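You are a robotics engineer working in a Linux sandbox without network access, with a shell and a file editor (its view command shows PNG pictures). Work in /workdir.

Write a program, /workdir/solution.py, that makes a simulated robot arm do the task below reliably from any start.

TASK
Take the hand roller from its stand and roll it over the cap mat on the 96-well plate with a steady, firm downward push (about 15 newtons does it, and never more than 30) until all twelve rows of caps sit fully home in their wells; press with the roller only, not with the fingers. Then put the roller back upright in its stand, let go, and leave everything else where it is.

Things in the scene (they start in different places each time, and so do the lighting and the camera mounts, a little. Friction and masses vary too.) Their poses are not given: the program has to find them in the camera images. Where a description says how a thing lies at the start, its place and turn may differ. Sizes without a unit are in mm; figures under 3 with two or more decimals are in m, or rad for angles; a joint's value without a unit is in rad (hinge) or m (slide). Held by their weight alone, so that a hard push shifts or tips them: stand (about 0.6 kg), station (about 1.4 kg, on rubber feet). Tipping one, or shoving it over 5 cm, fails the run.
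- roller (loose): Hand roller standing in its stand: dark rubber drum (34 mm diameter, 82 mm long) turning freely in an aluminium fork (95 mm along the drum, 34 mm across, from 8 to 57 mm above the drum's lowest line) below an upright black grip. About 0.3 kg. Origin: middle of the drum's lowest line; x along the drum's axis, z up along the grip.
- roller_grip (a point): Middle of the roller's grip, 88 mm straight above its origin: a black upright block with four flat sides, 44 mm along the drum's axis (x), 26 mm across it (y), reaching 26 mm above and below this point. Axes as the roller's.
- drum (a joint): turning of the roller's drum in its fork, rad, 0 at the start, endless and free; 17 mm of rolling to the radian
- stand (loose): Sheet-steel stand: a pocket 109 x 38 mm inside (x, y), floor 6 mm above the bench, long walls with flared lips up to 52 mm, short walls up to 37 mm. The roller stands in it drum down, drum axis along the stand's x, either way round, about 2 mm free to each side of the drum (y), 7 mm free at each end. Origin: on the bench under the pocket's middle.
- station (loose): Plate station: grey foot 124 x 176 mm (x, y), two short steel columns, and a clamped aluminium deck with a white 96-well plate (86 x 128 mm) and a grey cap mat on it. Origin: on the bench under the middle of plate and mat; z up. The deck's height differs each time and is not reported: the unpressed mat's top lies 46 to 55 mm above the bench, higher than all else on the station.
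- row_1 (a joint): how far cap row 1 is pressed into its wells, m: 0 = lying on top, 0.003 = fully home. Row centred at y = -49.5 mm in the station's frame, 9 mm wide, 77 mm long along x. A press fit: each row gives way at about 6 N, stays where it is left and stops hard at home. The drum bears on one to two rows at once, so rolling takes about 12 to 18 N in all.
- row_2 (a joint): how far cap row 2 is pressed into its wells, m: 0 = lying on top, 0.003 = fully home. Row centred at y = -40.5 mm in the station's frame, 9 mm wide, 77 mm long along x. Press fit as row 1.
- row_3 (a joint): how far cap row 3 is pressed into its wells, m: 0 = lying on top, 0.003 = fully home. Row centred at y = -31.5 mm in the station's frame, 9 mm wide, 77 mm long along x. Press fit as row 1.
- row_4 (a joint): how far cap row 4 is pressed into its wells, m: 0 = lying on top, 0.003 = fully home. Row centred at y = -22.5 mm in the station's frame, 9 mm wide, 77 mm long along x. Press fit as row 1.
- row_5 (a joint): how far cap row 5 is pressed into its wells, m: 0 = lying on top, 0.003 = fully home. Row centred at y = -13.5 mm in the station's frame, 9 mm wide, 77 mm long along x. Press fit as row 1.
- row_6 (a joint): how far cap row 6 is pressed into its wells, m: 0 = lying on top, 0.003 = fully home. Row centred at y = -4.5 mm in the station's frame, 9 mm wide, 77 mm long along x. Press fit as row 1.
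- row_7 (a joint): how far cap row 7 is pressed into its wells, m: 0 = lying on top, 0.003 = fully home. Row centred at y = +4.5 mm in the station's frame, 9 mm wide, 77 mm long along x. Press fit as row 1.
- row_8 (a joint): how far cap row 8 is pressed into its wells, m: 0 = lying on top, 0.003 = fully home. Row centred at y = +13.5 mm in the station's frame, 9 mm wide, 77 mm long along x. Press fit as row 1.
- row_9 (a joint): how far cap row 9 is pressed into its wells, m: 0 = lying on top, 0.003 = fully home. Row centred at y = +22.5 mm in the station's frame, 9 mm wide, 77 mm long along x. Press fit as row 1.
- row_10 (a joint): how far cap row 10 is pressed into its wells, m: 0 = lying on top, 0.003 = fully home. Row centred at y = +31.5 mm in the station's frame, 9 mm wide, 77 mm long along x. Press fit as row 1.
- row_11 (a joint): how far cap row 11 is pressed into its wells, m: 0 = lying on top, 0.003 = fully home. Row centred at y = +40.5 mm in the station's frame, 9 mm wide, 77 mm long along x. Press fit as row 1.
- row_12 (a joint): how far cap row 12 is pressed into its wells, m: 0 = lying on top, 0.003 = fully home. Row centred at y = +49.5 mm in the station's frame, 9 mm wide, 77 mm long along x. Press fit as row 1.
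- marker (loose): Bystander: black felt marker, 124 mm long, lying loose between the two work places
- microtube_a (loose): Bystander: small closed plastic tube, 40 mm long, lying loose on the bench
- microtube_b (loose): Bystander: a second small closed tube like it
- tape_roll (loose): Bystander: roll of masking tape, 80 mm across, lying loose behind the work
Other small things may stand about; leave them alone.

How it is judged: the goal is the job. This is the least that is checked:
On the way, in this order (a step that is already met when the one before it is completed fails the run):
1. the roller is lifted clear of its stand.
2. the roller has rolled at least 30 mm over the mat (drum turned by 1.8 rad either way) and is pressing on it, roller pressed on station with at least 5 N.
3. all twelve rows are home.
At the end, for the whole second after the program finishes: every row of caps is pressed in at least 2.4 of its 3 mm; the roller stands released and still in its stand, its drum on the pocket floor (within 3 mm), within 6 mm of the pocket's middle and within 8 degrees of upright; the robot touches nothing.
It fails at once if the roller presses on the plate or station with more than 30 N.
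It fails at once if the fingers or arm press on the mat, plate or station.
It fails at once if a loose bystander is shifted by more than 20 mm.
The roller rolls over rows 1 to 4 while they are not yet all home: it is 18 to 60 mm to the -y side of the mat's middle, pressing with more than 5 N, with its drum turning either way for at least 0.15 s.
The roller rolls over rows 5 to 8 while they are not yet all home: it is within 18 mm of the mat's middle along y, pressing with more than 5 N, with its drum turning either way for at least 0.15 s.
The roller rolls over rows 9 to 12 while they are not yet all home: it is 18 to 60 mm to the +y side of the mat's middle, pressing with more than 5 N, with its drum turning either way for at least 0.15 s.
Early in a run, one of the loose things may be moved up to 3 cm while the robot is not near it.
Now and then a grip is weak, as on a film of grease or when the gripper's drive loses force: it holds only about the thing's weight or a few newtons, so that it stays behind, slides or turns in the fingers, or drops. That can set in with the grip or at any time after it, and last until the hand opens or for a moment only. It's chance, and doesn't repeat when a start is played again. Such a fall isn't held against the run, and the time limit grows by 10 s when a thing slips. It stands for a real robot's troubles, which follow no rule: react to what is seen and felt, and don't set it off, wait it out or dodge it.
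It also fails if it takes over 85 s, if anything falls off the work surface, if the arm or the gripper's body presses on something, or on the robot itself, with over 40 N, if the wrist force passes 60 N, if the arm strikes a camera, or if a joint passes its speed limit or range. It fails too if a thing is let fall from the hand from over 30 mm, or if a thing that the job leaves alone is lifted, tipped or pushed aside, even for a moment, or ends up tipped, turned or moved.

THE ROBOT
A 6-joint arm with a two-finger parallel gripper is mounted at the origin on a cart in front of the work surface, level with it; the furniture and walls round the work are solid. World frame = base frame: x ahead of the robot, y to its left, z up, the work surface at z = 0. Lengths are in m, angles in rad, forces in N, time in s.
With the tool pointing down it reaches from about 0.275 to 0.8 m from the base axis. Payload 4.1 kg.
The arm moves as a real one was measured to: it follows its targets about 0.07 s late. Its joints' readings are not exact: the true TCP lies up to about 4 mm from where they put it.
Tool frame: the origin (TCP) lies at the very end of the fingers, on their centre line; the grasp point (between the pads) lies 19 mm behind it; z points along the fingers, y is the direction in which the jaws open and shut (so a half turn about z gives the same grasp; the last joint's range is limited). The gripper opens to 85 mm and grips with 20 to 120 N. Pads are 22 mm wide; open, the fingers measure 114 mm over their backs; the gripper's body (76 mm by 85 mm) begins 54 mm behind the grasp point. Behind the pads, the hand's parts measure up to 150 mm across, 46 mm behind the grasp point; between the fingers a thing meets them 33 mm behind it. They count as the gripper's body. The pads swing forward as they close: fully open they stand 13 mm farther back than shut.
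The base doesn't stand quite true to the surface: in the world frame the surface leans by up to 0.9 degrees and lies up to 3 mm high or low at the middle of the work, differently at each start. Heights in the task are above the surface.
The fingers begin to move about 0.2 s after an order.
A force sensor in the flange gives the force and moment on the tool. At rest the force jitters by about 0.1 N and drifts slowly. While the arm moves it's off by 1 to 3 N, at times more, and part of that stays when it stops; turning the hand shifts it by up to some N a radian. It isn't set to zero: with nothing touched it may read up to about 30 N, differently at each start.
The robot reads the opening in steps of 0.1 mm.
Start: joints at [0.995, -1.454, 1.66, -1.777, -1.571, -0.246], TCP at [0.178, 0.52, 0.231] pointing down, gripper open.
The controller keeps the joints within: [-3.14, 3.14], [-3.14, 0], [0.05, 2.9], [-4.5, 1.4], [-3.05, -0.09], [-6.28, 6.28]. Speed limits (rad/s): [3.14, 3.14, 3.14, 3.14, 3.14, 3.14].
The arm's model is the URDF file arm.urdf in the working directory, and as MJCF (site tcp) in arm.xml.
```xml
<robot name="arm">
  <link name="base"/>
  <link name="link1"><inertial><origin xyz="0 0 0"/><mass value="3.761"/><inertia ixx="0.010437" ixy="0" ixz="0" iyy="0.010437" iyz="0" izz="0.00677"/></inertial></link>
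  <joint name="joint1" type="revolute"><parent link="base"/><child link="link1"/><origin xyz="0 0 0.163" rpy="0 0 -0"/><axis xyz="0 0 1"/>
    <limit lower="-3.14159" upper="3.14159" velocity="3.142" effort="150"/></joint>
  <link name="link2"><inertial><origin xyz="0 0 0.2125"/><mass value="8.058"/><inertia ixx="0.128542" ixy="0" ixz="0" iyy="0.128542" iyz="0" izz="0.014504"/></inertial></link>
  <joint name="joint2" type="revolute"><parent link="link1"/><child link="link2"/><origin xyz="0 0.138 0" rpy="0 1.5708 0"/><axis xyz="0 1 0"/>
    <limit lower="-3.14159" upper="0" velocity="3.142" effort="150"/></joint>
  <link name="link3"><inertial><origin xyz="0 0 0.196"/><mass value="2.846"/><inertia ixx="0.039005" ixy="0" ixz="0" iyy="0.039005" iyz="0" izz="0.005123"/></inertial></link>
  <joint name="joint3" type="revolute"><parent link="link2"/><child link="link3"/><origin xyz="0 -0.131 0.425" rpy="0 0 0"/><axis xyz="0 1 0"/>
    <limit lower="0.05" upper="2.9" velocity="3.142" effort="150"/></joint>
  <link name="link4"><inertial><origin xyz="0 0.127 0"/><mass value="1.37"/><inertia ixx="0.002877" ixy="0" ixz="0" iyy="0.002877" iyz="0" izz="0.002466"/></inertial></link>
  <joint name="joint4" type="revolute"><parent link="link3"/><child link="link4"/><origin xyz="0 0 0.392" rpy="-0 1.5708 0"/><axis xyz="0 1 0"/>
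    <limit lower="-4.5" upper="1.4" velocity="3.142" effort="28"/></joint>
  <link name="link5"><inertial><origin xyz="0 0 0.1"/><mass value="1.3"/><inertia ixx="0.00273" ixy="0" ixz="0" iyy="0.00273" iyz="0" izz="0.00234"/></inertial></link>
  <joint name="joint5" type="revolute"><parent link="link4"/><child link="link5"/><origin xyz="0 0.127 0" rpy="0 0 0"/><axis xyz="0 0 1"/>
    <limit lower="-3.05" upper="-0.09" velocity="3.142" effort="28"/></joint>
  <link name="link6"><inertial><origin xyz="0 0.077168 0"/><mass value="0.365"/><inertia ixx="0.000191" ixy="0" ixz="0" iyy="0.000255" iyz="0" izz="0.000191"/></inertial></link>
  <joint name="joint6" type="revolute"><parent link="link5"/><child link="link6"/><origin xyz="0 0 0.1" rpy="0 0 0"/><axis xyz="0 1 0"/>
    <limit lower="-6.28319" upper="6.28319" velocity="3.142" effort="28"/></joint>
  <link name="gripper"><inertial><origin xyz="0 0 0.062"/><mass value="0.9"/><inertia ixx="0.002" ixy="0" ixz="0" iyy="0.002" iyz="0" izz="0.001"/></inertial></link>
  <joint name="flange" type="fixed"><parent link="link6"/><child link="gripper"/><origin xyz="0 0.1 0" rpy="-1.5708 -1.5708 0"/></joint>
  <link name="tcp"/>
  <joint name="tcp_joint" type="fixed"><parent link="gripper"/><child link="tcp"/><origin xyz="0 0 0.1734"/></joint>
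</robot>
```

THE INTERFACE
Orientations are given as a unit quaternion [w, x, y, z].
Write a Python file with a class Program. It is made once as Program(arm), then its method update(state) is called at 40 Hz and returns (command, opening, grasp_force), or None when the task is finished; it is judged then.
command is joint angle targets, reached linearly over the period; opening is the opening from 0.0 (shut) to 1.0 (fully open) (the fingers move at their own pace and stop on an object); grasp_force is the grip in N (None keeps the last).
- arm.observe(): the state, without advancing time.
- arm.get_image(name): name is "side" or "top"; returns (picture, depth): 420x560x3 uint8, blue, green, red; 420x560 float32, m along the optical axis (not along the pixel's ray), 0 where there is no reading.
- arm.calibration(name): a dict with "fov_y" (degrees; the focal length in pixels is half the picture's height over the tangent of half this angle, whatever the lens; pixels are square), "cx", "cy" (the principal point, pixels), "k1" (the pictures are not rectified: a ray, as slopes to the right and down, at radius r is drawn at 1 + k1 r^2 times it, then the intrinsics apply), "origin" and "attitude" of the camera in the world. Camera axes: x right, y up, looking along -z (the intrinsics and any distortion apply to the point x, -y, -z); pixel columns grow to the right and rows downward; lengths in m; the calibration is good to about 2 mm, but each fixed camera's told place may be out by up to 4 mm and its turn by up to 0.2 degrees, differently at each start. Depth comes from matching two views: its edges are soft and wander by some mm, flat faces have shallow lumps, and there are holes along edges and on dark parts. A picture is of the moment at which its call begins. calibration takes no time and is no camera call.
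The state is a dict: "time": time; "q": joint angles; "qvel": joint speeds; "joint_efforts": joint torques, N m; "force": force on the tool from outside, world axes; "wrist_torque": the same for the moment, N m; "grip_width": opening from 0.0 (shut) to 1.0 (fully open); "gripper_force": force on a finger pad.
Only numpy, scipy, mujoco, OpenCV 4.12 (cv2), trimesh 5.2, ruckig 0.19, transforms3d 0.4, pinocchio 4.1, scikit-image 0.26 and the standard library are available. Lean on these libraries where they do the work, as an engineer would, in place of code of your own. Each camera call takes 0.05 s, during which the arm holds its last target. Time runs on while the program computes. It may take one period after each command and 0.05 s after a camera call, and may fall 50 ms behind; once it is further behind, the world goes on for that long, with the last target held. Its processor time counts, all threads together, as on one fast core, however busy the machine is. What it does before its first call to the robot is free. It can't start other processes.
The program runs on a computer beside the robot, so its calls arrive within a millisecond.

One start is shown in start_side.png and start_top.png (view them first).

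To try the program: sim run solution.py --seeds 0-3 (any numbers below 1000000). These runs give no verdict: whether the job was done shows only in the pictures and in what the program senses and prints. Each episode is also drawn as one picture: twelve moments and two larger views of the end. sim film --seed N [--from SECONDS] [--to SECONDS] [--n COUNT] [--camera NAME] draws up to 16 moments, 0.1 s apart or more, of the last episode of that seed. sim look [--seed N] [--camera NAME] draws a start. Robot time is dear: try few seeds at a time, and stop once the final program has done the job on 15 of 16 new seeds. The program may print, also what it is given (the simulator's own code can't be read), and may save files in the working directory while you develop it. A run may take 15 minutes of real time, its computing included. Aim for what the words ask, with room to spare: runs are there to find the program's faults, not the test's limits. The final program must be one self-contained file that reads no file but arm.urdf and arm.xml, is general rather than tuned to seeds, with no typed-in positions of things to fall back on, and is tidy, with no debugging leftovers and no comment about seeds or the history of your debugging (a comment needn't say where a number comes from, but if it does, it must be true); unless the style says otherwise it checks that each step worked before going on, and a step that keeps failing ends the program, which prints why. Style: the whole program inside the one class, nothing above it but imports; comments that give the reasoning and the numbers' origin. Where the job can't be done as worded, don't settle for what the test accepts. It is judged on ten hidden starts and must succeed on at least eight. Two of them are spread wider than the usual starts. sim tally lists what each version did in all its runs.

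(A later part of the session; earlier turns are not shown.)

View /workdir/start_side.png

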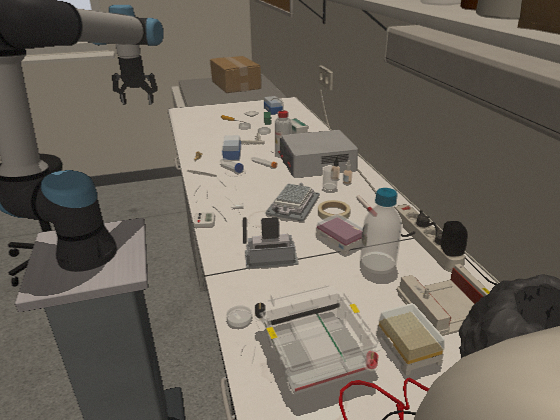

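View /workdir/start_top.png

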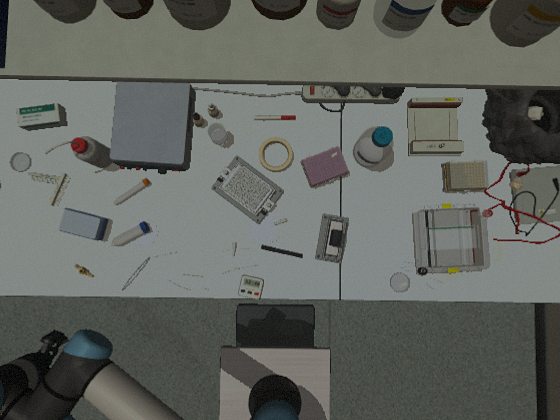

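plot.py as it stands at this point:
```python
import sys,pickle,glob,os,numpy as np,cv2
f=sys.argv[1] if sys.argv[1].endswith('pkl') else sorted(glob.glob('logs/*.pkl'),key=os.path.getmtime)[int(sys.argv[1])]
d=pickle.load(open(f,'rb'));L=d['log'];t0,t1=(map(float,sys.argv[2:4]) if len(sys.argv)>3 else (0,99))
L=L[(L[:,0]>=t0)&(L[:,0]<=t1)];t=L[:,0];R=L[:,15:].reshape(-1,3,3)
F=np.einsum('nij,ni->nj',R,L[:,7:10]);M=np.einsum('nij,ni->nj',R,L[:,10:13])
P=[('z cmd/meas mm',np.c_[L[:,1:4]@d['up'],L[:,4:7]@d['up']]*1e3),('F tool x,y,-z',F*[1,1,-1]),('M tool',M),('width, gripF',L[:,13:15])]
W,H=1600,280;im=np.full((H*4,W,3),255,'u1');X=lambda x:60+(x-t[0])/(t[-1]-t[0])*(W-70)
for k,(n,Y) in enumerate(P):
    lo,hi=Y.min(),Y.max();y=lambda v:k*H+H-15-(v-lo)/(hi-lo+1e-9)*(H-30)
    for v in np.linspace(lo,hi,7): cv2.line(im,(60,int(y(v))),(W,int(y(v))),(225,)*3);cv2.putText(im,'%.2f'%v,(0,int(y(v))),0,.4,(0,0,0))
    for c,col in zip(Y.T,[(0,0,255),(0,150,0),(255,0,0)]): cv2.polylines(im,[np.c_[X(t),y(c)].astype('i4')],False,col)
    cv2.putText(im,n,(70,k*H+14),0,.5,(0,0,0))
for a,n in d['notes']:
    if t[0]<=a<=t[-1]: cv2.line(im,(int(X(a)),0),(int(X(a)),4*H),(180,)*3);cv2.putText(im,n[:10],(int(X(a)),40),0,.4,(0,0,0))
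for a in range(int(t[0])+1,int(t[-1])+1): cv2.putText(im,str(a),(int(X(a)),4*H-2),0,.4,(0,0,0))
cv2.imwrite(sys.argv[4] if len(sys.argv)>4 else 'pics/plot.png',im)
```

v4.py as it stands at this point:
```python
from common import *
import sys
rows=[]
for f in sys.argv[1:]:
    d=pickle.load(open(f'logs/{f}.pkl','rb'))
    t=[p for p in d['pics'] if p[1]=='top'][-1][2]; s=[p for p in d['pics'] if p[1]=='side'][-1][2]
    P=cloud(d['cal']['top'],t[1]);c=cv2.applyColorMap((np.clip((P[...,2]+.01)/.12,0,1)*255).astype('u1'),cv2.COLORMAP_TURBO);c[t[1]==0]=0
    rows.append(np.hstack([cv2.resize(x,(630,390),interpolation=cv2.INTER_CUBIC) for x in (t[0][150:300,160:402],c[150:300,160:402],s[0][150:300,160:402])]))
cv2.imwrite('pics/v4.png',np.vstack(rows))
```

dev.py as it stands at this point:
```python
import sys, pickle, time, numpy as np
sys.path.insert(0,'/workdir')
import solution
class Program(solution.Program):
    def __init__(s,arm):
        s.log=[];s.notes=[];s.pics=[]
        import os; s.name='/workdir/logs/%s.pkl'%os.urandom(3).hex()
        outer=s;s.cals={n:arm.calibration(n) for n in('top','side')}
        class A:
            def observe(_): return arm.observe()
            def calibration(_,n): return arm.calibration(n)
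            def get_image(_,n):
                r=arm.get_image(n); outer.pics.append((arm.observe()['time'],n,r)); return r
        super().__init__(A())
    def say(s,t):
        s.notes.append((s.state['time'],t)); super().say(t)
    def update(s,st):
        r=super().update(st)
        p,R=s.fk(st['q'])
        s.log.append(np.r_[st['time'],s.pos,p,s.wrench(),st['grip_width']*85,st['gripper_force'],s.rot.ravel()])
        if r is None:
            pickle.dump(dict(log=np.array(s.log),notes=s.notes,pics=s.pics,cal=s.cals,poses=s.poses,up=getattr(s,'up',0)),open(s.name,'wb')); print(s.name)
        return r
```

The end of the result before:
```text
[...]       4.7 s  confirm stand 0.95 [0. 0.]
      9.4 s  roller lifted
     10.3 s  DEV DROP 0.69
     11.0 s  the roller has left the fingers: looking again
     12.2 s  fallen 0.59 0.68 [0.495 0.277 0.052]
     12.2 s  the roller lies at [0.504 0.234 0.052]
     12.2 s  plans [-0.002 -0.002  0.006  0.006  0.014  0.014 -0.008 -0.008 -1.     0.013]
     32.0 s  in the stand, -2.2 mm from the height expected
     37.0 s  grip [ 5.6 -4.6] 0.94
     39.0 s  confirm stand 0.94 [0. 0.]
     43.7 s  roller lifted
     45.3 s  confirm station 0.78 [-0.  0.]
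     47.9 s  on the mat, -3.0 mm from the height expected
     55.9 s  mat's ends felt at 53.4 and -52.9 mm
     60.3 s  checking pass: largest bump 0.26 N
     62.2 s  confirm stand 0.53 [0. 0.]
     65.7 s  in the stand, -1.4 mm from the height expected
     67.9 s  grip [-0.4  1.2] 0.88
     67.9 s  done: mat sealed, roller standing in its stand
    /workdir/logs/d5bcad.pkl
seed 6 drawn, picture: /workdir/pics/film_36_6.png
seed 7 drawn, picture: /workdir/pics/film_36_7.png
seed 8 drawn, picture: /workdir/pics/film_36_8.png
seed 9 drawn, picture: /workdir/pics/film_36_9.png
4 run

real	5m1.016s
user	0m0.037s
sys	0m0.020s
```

```bash
cd /workdir; python3 plot.py logs/3b4490.pkl 14 29 pics/p0.png; python3 plot.py logs/d5bcad.pkl 14 35 pics/p1.png; python3 v4.py 3b4490 edf35b; sim film --seed 8 --from 15 --to 28 --n 6 --camera side;sim film --seed 9 --from 16 --to 34 --n 6 --camera side
```

View /workdir/pics/v4.png

View /workdir/pics/p0.png

View /workdir/pics/p1.png

```text
picture: /workdir/pics/part_2_8.png
picture: /workdir/pics/part_3_9.png
```

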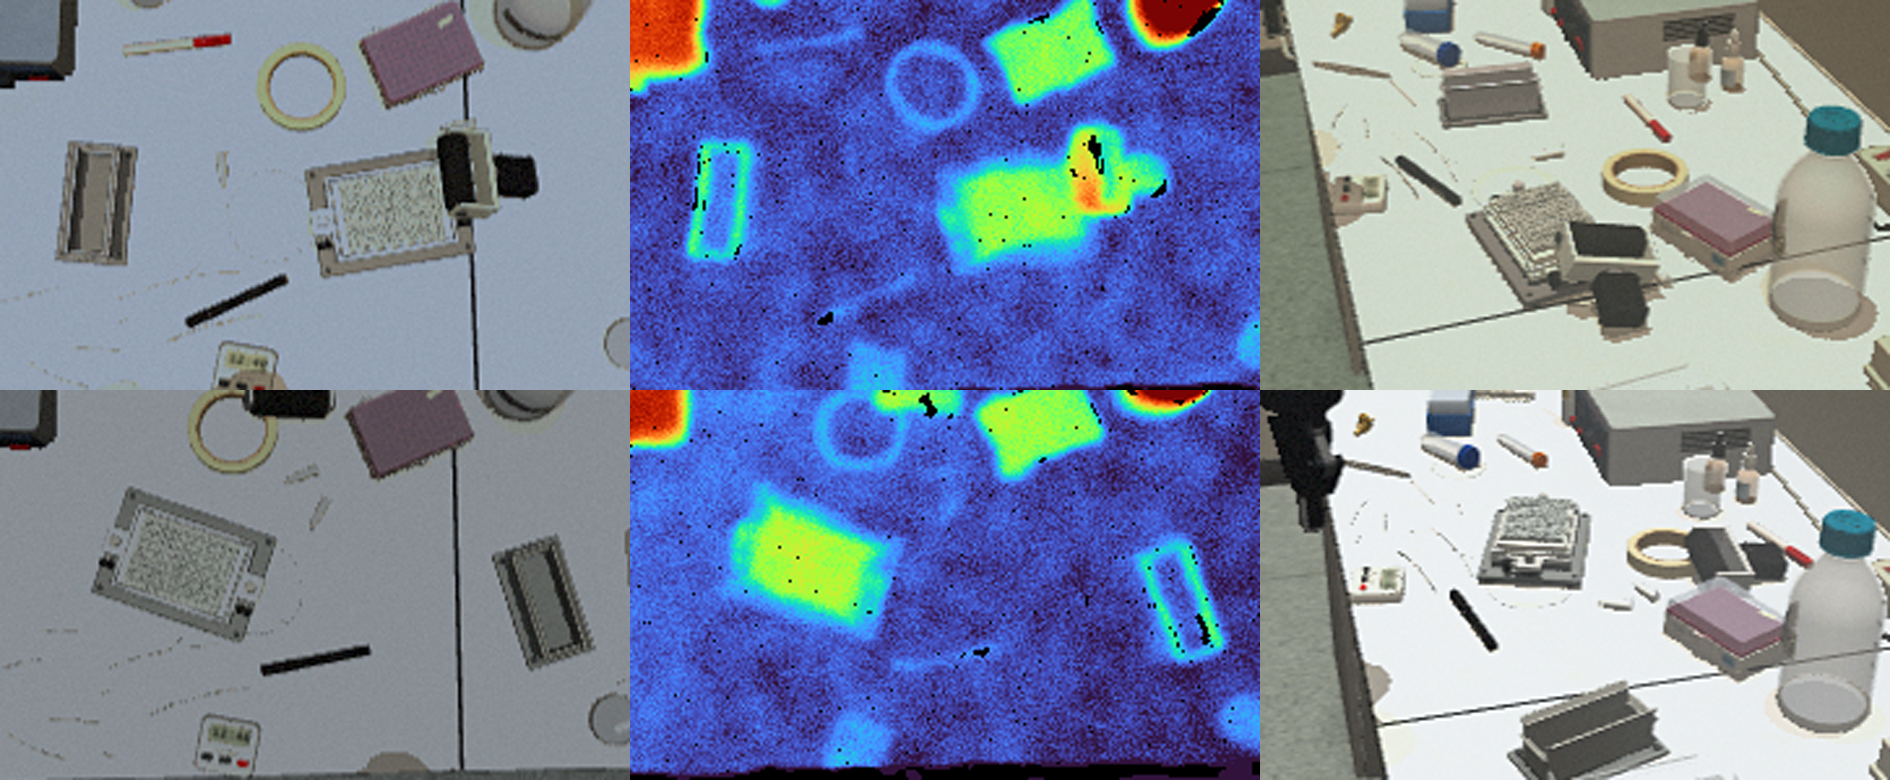

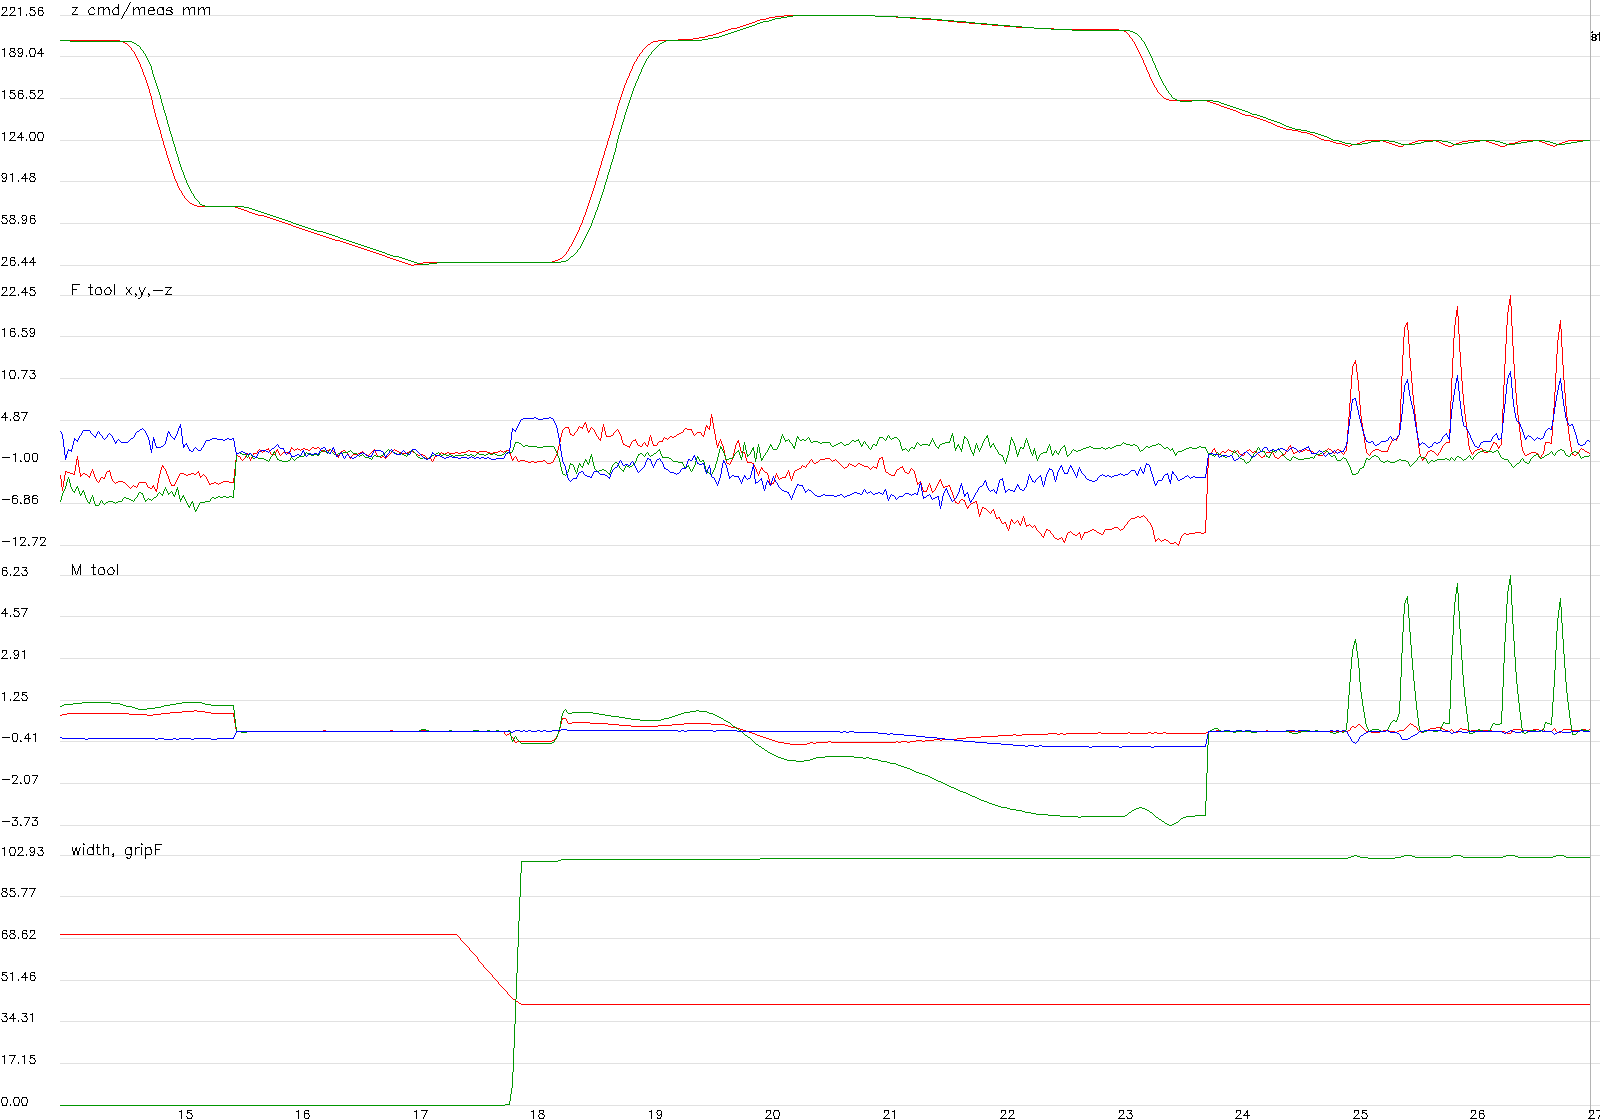

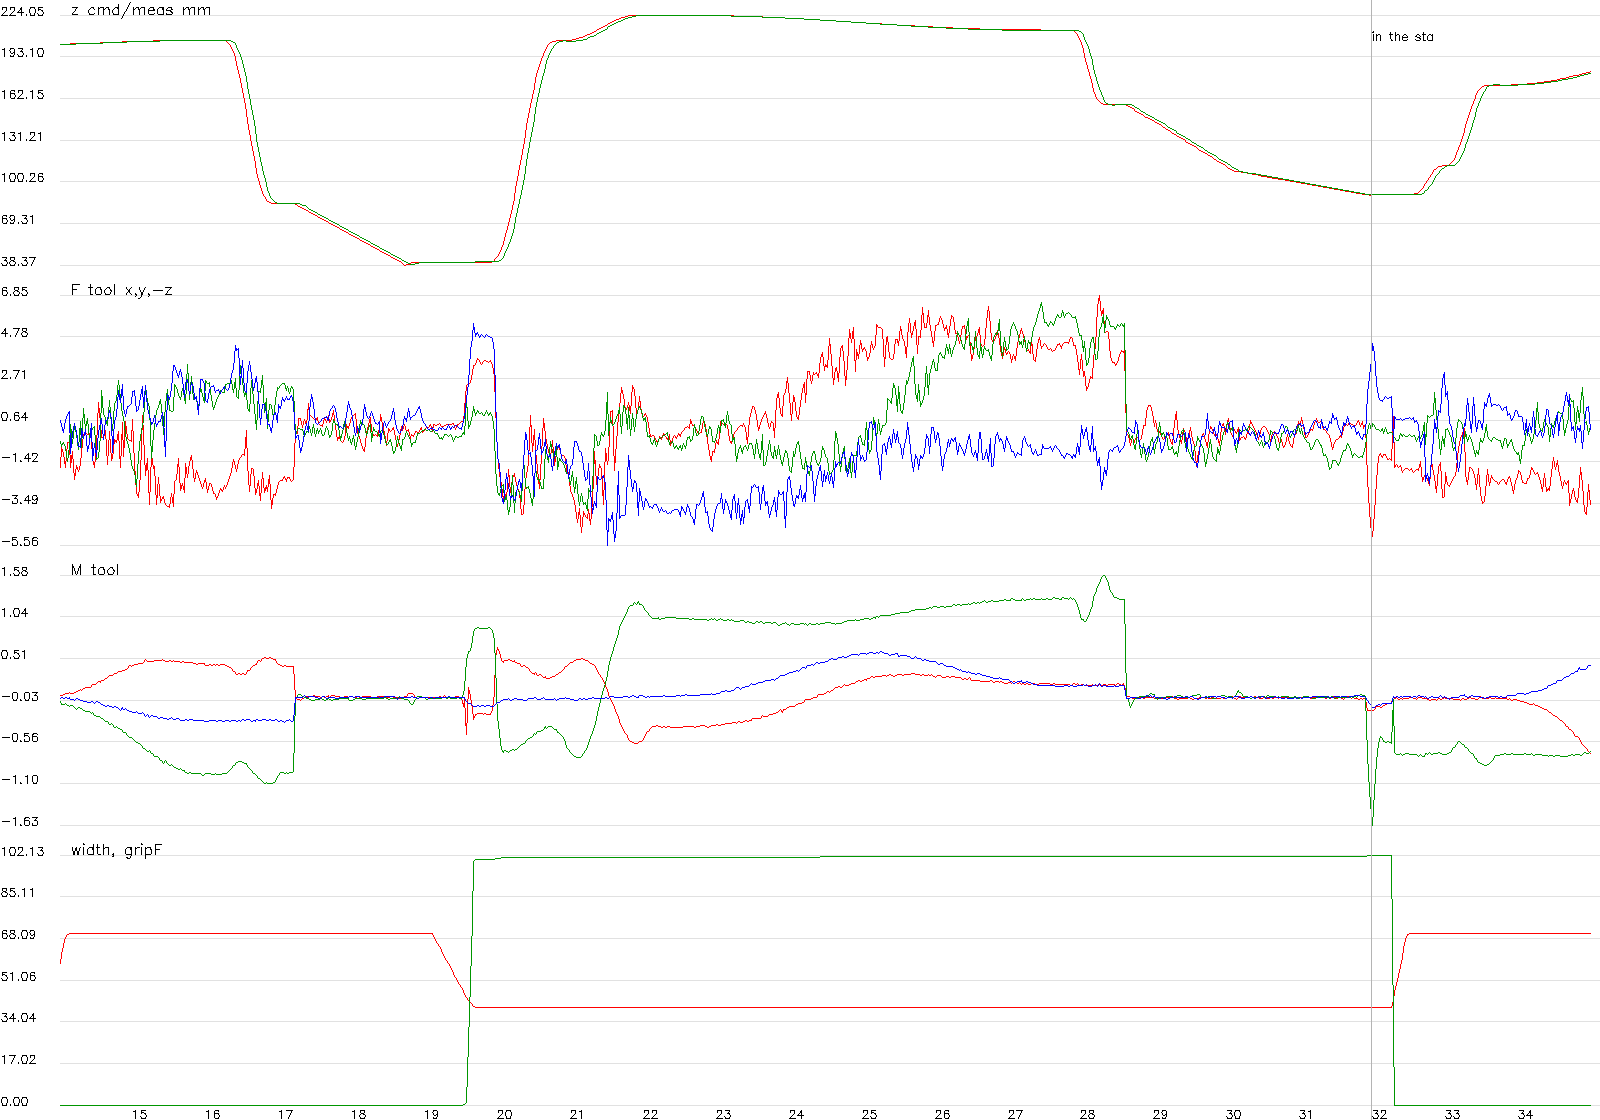

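View /workdir/pics/part_2_8.png

View /workdir/pics/part_3_9.png

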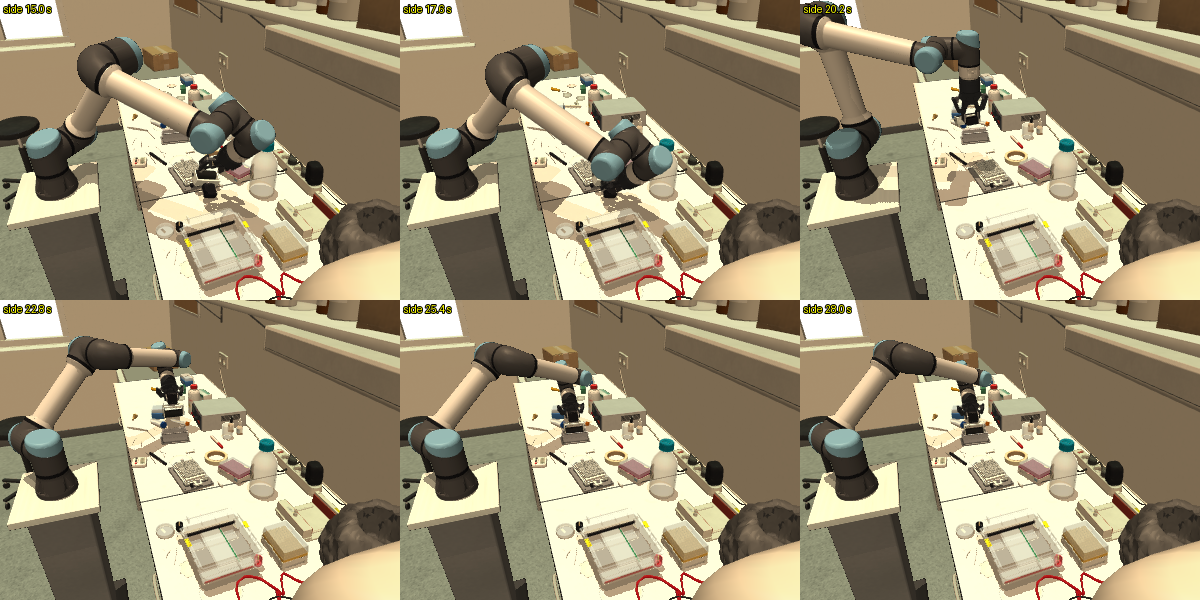

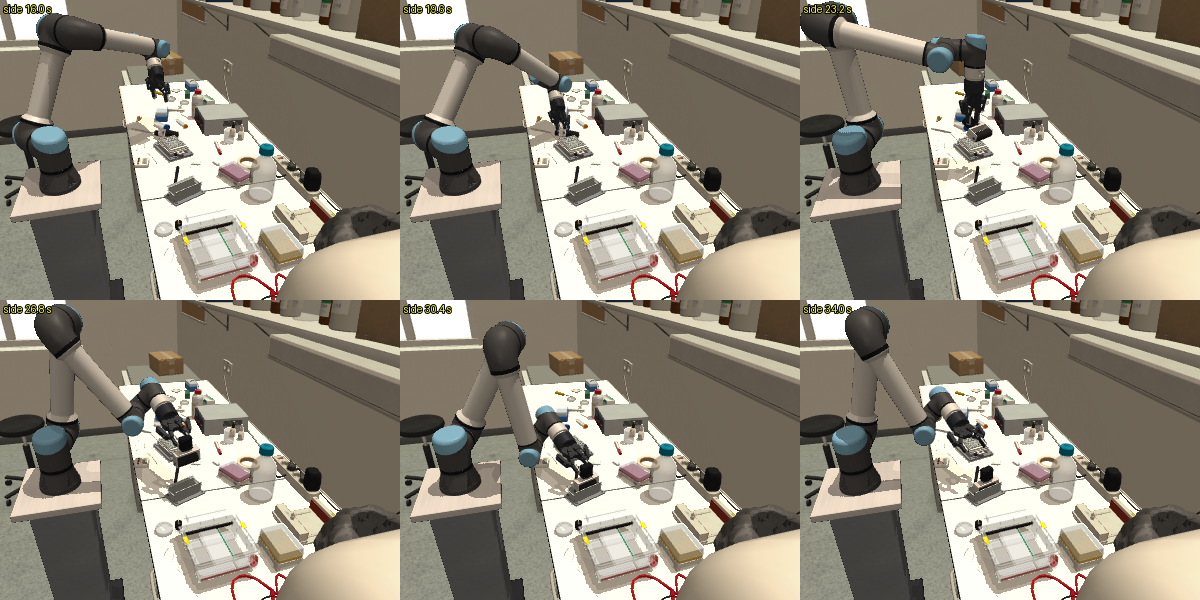

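```bash
cd /workdir; time sim run dev.py --seeds 20-31 > r1.txt; grep -v -e guess -e drawn r1.txt; grep guess r1.txt | awk '{for(i=1;i<=NF;i++) if($i=="guess") print $3,$(i-1)}' | sort -k2 -n | head -4
```

```text
seed 20: ran (36.63 s, 2.1 s of it while the program computed)
  peaks (forces smoothed over 0.04 s; joint_speed as a share of its limit): {'wrist_N': 15.09, 'joint_speed': 0.61}
  printed:
      2.9 s  grip [ 0.6 -1. ] 0.68
      5.2 s  confirm stand 0.99 [0. 0.]
     10.1 s  roller lifted
     11.6 s  confirm station 0.77 [0. 0.]
     13.8 s  on the mat, +2.6 mm from the height expected
     22.7 s  mat's ends felt at 50.9 and -56.0 mm
     27.1 s  checking pass: largest bump 0.23 N
     29.0 s  confirm stand 0.33 [0. 0.]
     32.3 s  in the stand, +0.1 mm from the height expected
     34.7 s  grip [-0.3 -1.7] 0.68
     34.7 s  done: mat sealed, roller standing in its stand
    /workdir/logs/eb6391.pkl
seed 21: ran (47.38 s, 2.61 s of it while the program computed)
  peaks (forces smoothed over 0.04 s; joint_speed as a share of its limit): {'wrist_N': 14.93, 'joint_speed': 0.56}
  printed:
      2.1 s  grip [ 0.5 -0.8] 0.71
      4.0 s  confirm stand 0.96 [0. 0.]
      8.7 s  roller lifted
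     10.1 s  confirm station 0.58 [-0.   0.9]
     12.5 s  on the mat, +0.0 mm from the height expected
     18.0 s  the grip has given way: taking hold again
     21.6 s  on the mat, -1.9 mm from the height expected
     29.7 s  mat's ends felt at 56.5 and -50.6 mm
     34.1 s  checking pass: largest bump 0.35 N
     36.2 s  confirm stand 0.38 [ -7. -10.]
     36.2 s  the stand has been moved: looking again
     39.1 s  confirm stand 0.84 [0. 0.]
     43.0 s  in the stand, -1.1 mm from the height expected
     45.2 s  grip [-2.9  2.3] 0.70
     45.2 s  done: mat sealed, roller standing in its stand
    /workdir/logs/1377ad.pkl
seed 22: ran (36.75 s, 1.97 s of it while the program computed)
  peaks (forces smoothed over 0.04 s; joint_speed as a share of its limit): {'wrist_N': 15.02, 'joint_speed': 0.57}
  printed:
      2.5 s  grip [ 0.6 -0.3] 0.95
      4.5 s  confirm stand 0.85 [0. 0.]
      9.3 s  roller lifted
     10.9 s  confirm station 0.67 [0.1 0.2]
     13.4 s  on the mat, -1.1 mm from the height expected
     22.6 s  mat's ends felt at 52.2 and -54.8 mm
     27.0 s  checking pass: largest bump 0.33 N
     29.0 s  confirm stand 0.34 [0. 0.]
     32.5 s  in the stand, -1.4 mm from the height expected
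     34.7 s  grip [0.  2.5] 0.93
     34.7 s  done: mat sealed, roller standing in its stand
    /workdir/logs/867fe2.pkl
seed 23: ran (36.33 s, 2.12 s of it while the program computed)
  peaks (forces smoothed over 0.04 s; joint_speed as a share of its limit): {'wrist_N': 14.63, 'joint_speed': 0.5}
  printed:
      2.0 s  grip [-1.  -0.4] 0.90
      4.4 s  confirm stand 0.98 [0. 0.]
      9.1 s  roller lifted
     10.7 s  confirm station 0.67 [-0.1  0. ]
     12.9 s  on the mat, +1.8 mm from the height expected
     21.9 s  mat's ends felt at 51.5 and -55.5 mm
     26.2 s  checking pass: largest bump 0.43 N
     28.5 s  confirm stand 0.42 [ 0. -1.]
     31.8 s  in the stand, +0.1 mm from the height expected
     34.2 s  grip [-0.2 -0.9] 0.90
     34.2 s  done: mat sealed, roller standing in its stand
    /workdir/logs/e7f233.pkl
seed 24: stopped at 57.57 s: the arm or the gripper's body pressed on something with over 40 N (gripper body on roller_c3) (57.57 s, 1.97 s of it while the program computed)
  peaks (forces smoothed over 0.04 s; joint_speed as a share of its limit): {'wrist_N': 17.55, 'joint_speed': 0.59}
  printed:
      4.0 s  grip [-0.   0.7] 0.94
      6.4 s  confirm stand 0.96 [0. 0.]
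     11.2 s  roller lifted
     13.0 s  confirm station 0.65 [-0. -0.]
     15.5 s  on the mat, +0.3 mm from the height expected
     19.2 s  the grip has given way: taking hold again
     22.3 s  on the mat, +2.0 mm from the height expected
     24.0 s  the grip has given way: taking hold again
     27.3 s  on the mat, -2.0 mm from the height expected
     29.4 s  the grip has given way: taking hold again
     32.8 s  on the mat, -1.9 mm from the height expected
     40.5 s  mat's ends felt at 47.3 and -59.5 mm
     44.9 s  checking pass: largest bump 0.34 N
     47.4 s  confirm stand 0.29 [-10. -12.]
     47.4 s  the stand has been moved: looking again
     50.7 s  confirm stand 0.70 [0. 0.]
     54.7 s  in the stand, +30.1 mm from the height expected
     54.7 s  the grip has given way: taking hold again
seed 25: ran (37.18 s, 1.85 s of it while the program computed)
  peaks (forces smoothed over 0.04 s; joint_speed as a share of its limit): {'wrist_N': 14.57, 'joint_speed': 0.55}
  printed:
      2.0 s  grip [1.3 0.1] 0.71
      4.2 s  confirm stand 1.00 [0. 0.]
      9.0 s  roller lifted
     10.6 s  confirm station 0.29 [-0.6  0.1]
     12.8 s  on the mat, +1.1 mm from the height expected
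     22.7 s  mat's ends felt at 53.1 and -53.4 mm
     27.1 s  checking pass: largest bump 0.34 N
     29.4 s  confirm stand 0.52 [0. 0.]
     32.9 s  in the stand, -1.4 mm from the height expected
     35.2 s  grip [-0.5  3.2] 0.71
     35.2 s  done: mat sealed, roller standing in its stand
    /workdir/logs/5649fc.pkl
seed 26: ran (39.54 s, 2.44 s of it while the program computed)
  peaks (forces smoothed over 0.04 s; joint_speed as a share of its limit): {'wrist_N': 15.45, 'joint_speed': 0.54}
  printed:
      1.9 s  grip [-0.2  0.1] 0.86
      4.2 s  confirm stand 0.89 [0. 0.]
      8.9 s  roller lifted
     10.7 s  confirm station 0.42 [-0.2 -0.1]
     12.8 s  on the mat, +2.2 mm from the height expected
     21.8 s  mat's ends felt at 56.9 and -49.9 mm
     26.1 s  checking pass: largest bump 0.37 N
     28.6 s  confirm stand 0.38 [-6. -9.]
     28.6 s  the stand has been moved: looking again
     31.7 s  confirm stand 0.86 [0. 0.]
     35.0 s  in the stand, +0.1 mm from the height expected
     37.4 s  grip [-0.4  2.4] 0.86
     37.4 s  done: mat sealed, roller standing in its stand
    /workdir/logs/8aefc0.pkl
seed 27: ran (39.85 s, 2.12 s of it while the program computed)
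  peaks (forces smoothed over 0.04 s; joint_speed as a share of its limit): {'wrist_N': 14.89, 'joint_speed': 0.56}
  printed:
      2.6 s  grip [-0.2 -0.6] 0.89
      4.5 s  confirm stand 0.97 [0. 0.]
      9.0 s  roller lifted
     10.9 s  confirm station 0.84 [0. 0.]
     12.9 s  on the mat, +1.6 mm from the height expected
     22.9 s  mat's ends felt at 53.1 and -54.2 mm
     27.3 s  checking pass: largest bump 0.43 N
     29.5 s  confirm stand 0.33 [16.  6.]
     29.5 s  the stand has been moved: looking again
     32.3 s  confirm stand 0.86 [0. 0.]
     35.6 s  in the stand, +0.1 mm from the height expected
     37.9 s  grip [-0.7  0.2] 0.88
     37.9 s  done: mat sealed, roller standing in its stand
    /workdir/logs/4b96a5.pkl
seed 28: ran (37.37 s, 1.77 s of it while the program computed)
  peaks (forces smoothed over 0.04 s; joint_speed as a share of its limit): {'wrist_N': 14.92, 'joint_speed': 0.44}
  printed:
      1.7 s  grip [0.2 0.1] 0.93
      3.8 s  confirm stand 0.96 [0. 0.]
      8.5 s  roller lifted
     10.1 s  confirm station 0.60 [-0.4 -0.4]
     12.5 s  on the mat, +0.4 mm from the height expected
     22.9 s  mat's ends felt at 53.9 and -53.1 mm
     27.2 s  checking pass: largest bump 0.30 N
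     29.5 s  confirm stand 0.55 [0. 0.]
     33.0 s  in the stand, -1.3 mm from the height expected
     35.3 s  grip [-0.3  3.2] 0.95
     35.3 s  done: mat sealed, roller standing in its stand
    /workdir/logs/1ad806.pkl
seed 29: ran (36.82 s, 2.27 s of it while the program computed)
  peaks (forces smoothed over 0.04 s; joint_speed as a share of its limit): {'wrist_N': 15.32, 'joint_speed': 0.46}
  printed:
      1.7 s  grip [0.3 0.5] 0.94
      3.6 s  confirm stand 0.74 [0. 0.]
      8.4 s  roller lifted
      9.8 s  confirm station 0.54 [-0.2 -1. ]
     11.9 s  on the mat, +0.5 mm from the height expected
     20.6 s  mat's ends felt at 55.9 and -51.2 mm
     25.0 s  checking pass: largest bump 0.32 N
     27.1 s  confirm stand 0.40 [ 0. -4.]
     27.1 s  the stand has been moved: looking again
     29.5 s  confirm stand 0.73 [0. 0.]
     32.8 s  in the stand, +0.1 mm from the height expected
     34.9 s  grip [ 0.1 -4.3] 0.86
     34.9 s  done: mat sealed, roller standing in its stand
    /workdir/logs/3583aa.pkl
seed 30: ran (39.74 s, 1.92 s of it while the program computed)
  peaks (forces smoothed over 0.04 s; joint_speed as a share of its limit): {'wrist_N': 14.83, 'joint_speed': 0.51}
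  printed:
      1.8 s  grip [ 0.8 -1.2] 0.75
      3.9 s  confirm stand 0.96 [0. 0.]
      8.6 s  roller lifted
     10.4 s  confirm station 0.45 [-0.  -0.1]
     12.6 s  on the mat, +1.8 mm from the height expected
     22.2 s  mat's ends felt at 54.8 and -51.9 mm
     26.6 s  checking pass: largest bump 0.25 N
     29.0 s  confirm stand 0.34 [  5. -16.]
     29.0 s  the stand has been moved: looking again
     32.2 s  confirm stand 0.71 [0. 0.]
     35.5 s  in the stand, +0.2 mm from the height expected
     37.8 s  grip [ 0.1 -3. ] 0.73
     37.8 s  done: mat sealed, roller standing in its stand
    /workdir/logs/a7137d.pkl
seed 31: ran (37.33 s, 1.81 s of it while the program computed)
  peaks (forces smoothed over 0.04 s; joint_speed as a share of its limit): {'wrist_N': 14.94, 'joint_speed': 0.56}
  printed:
      2.6 s  grip [ 0.4 -0.5] 0.90
      5.0 s  confirm stand 0.93 [0. 0.]
      9.9 s  roller lifted
     11.5 s  confirm station 0.68 [-0.  0.]
     14.2 s  on the mat, -2.2 mm from the height expected
     23.1 s  mat's ends felt at 52.3 and -54.6 mm
     27.5 s  checking pass: largest bump 0.37 N
     29.5 s  confirm stand 0.31 [0. 0.]
     32.9 s  in the stand, -1.2 mm from the height expected
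     35.4 s  grip [-0.9  2.9] 0.87
     35.4 s  done: mat sealed, roller standing in its stand
    /workdir/logs/a559e5.pkl
12 run
station 0.51
station 0.55
stand 0.57
stand 0.57

real	12m53.665s
user	0m0.040s
sys	0m0.011s
```

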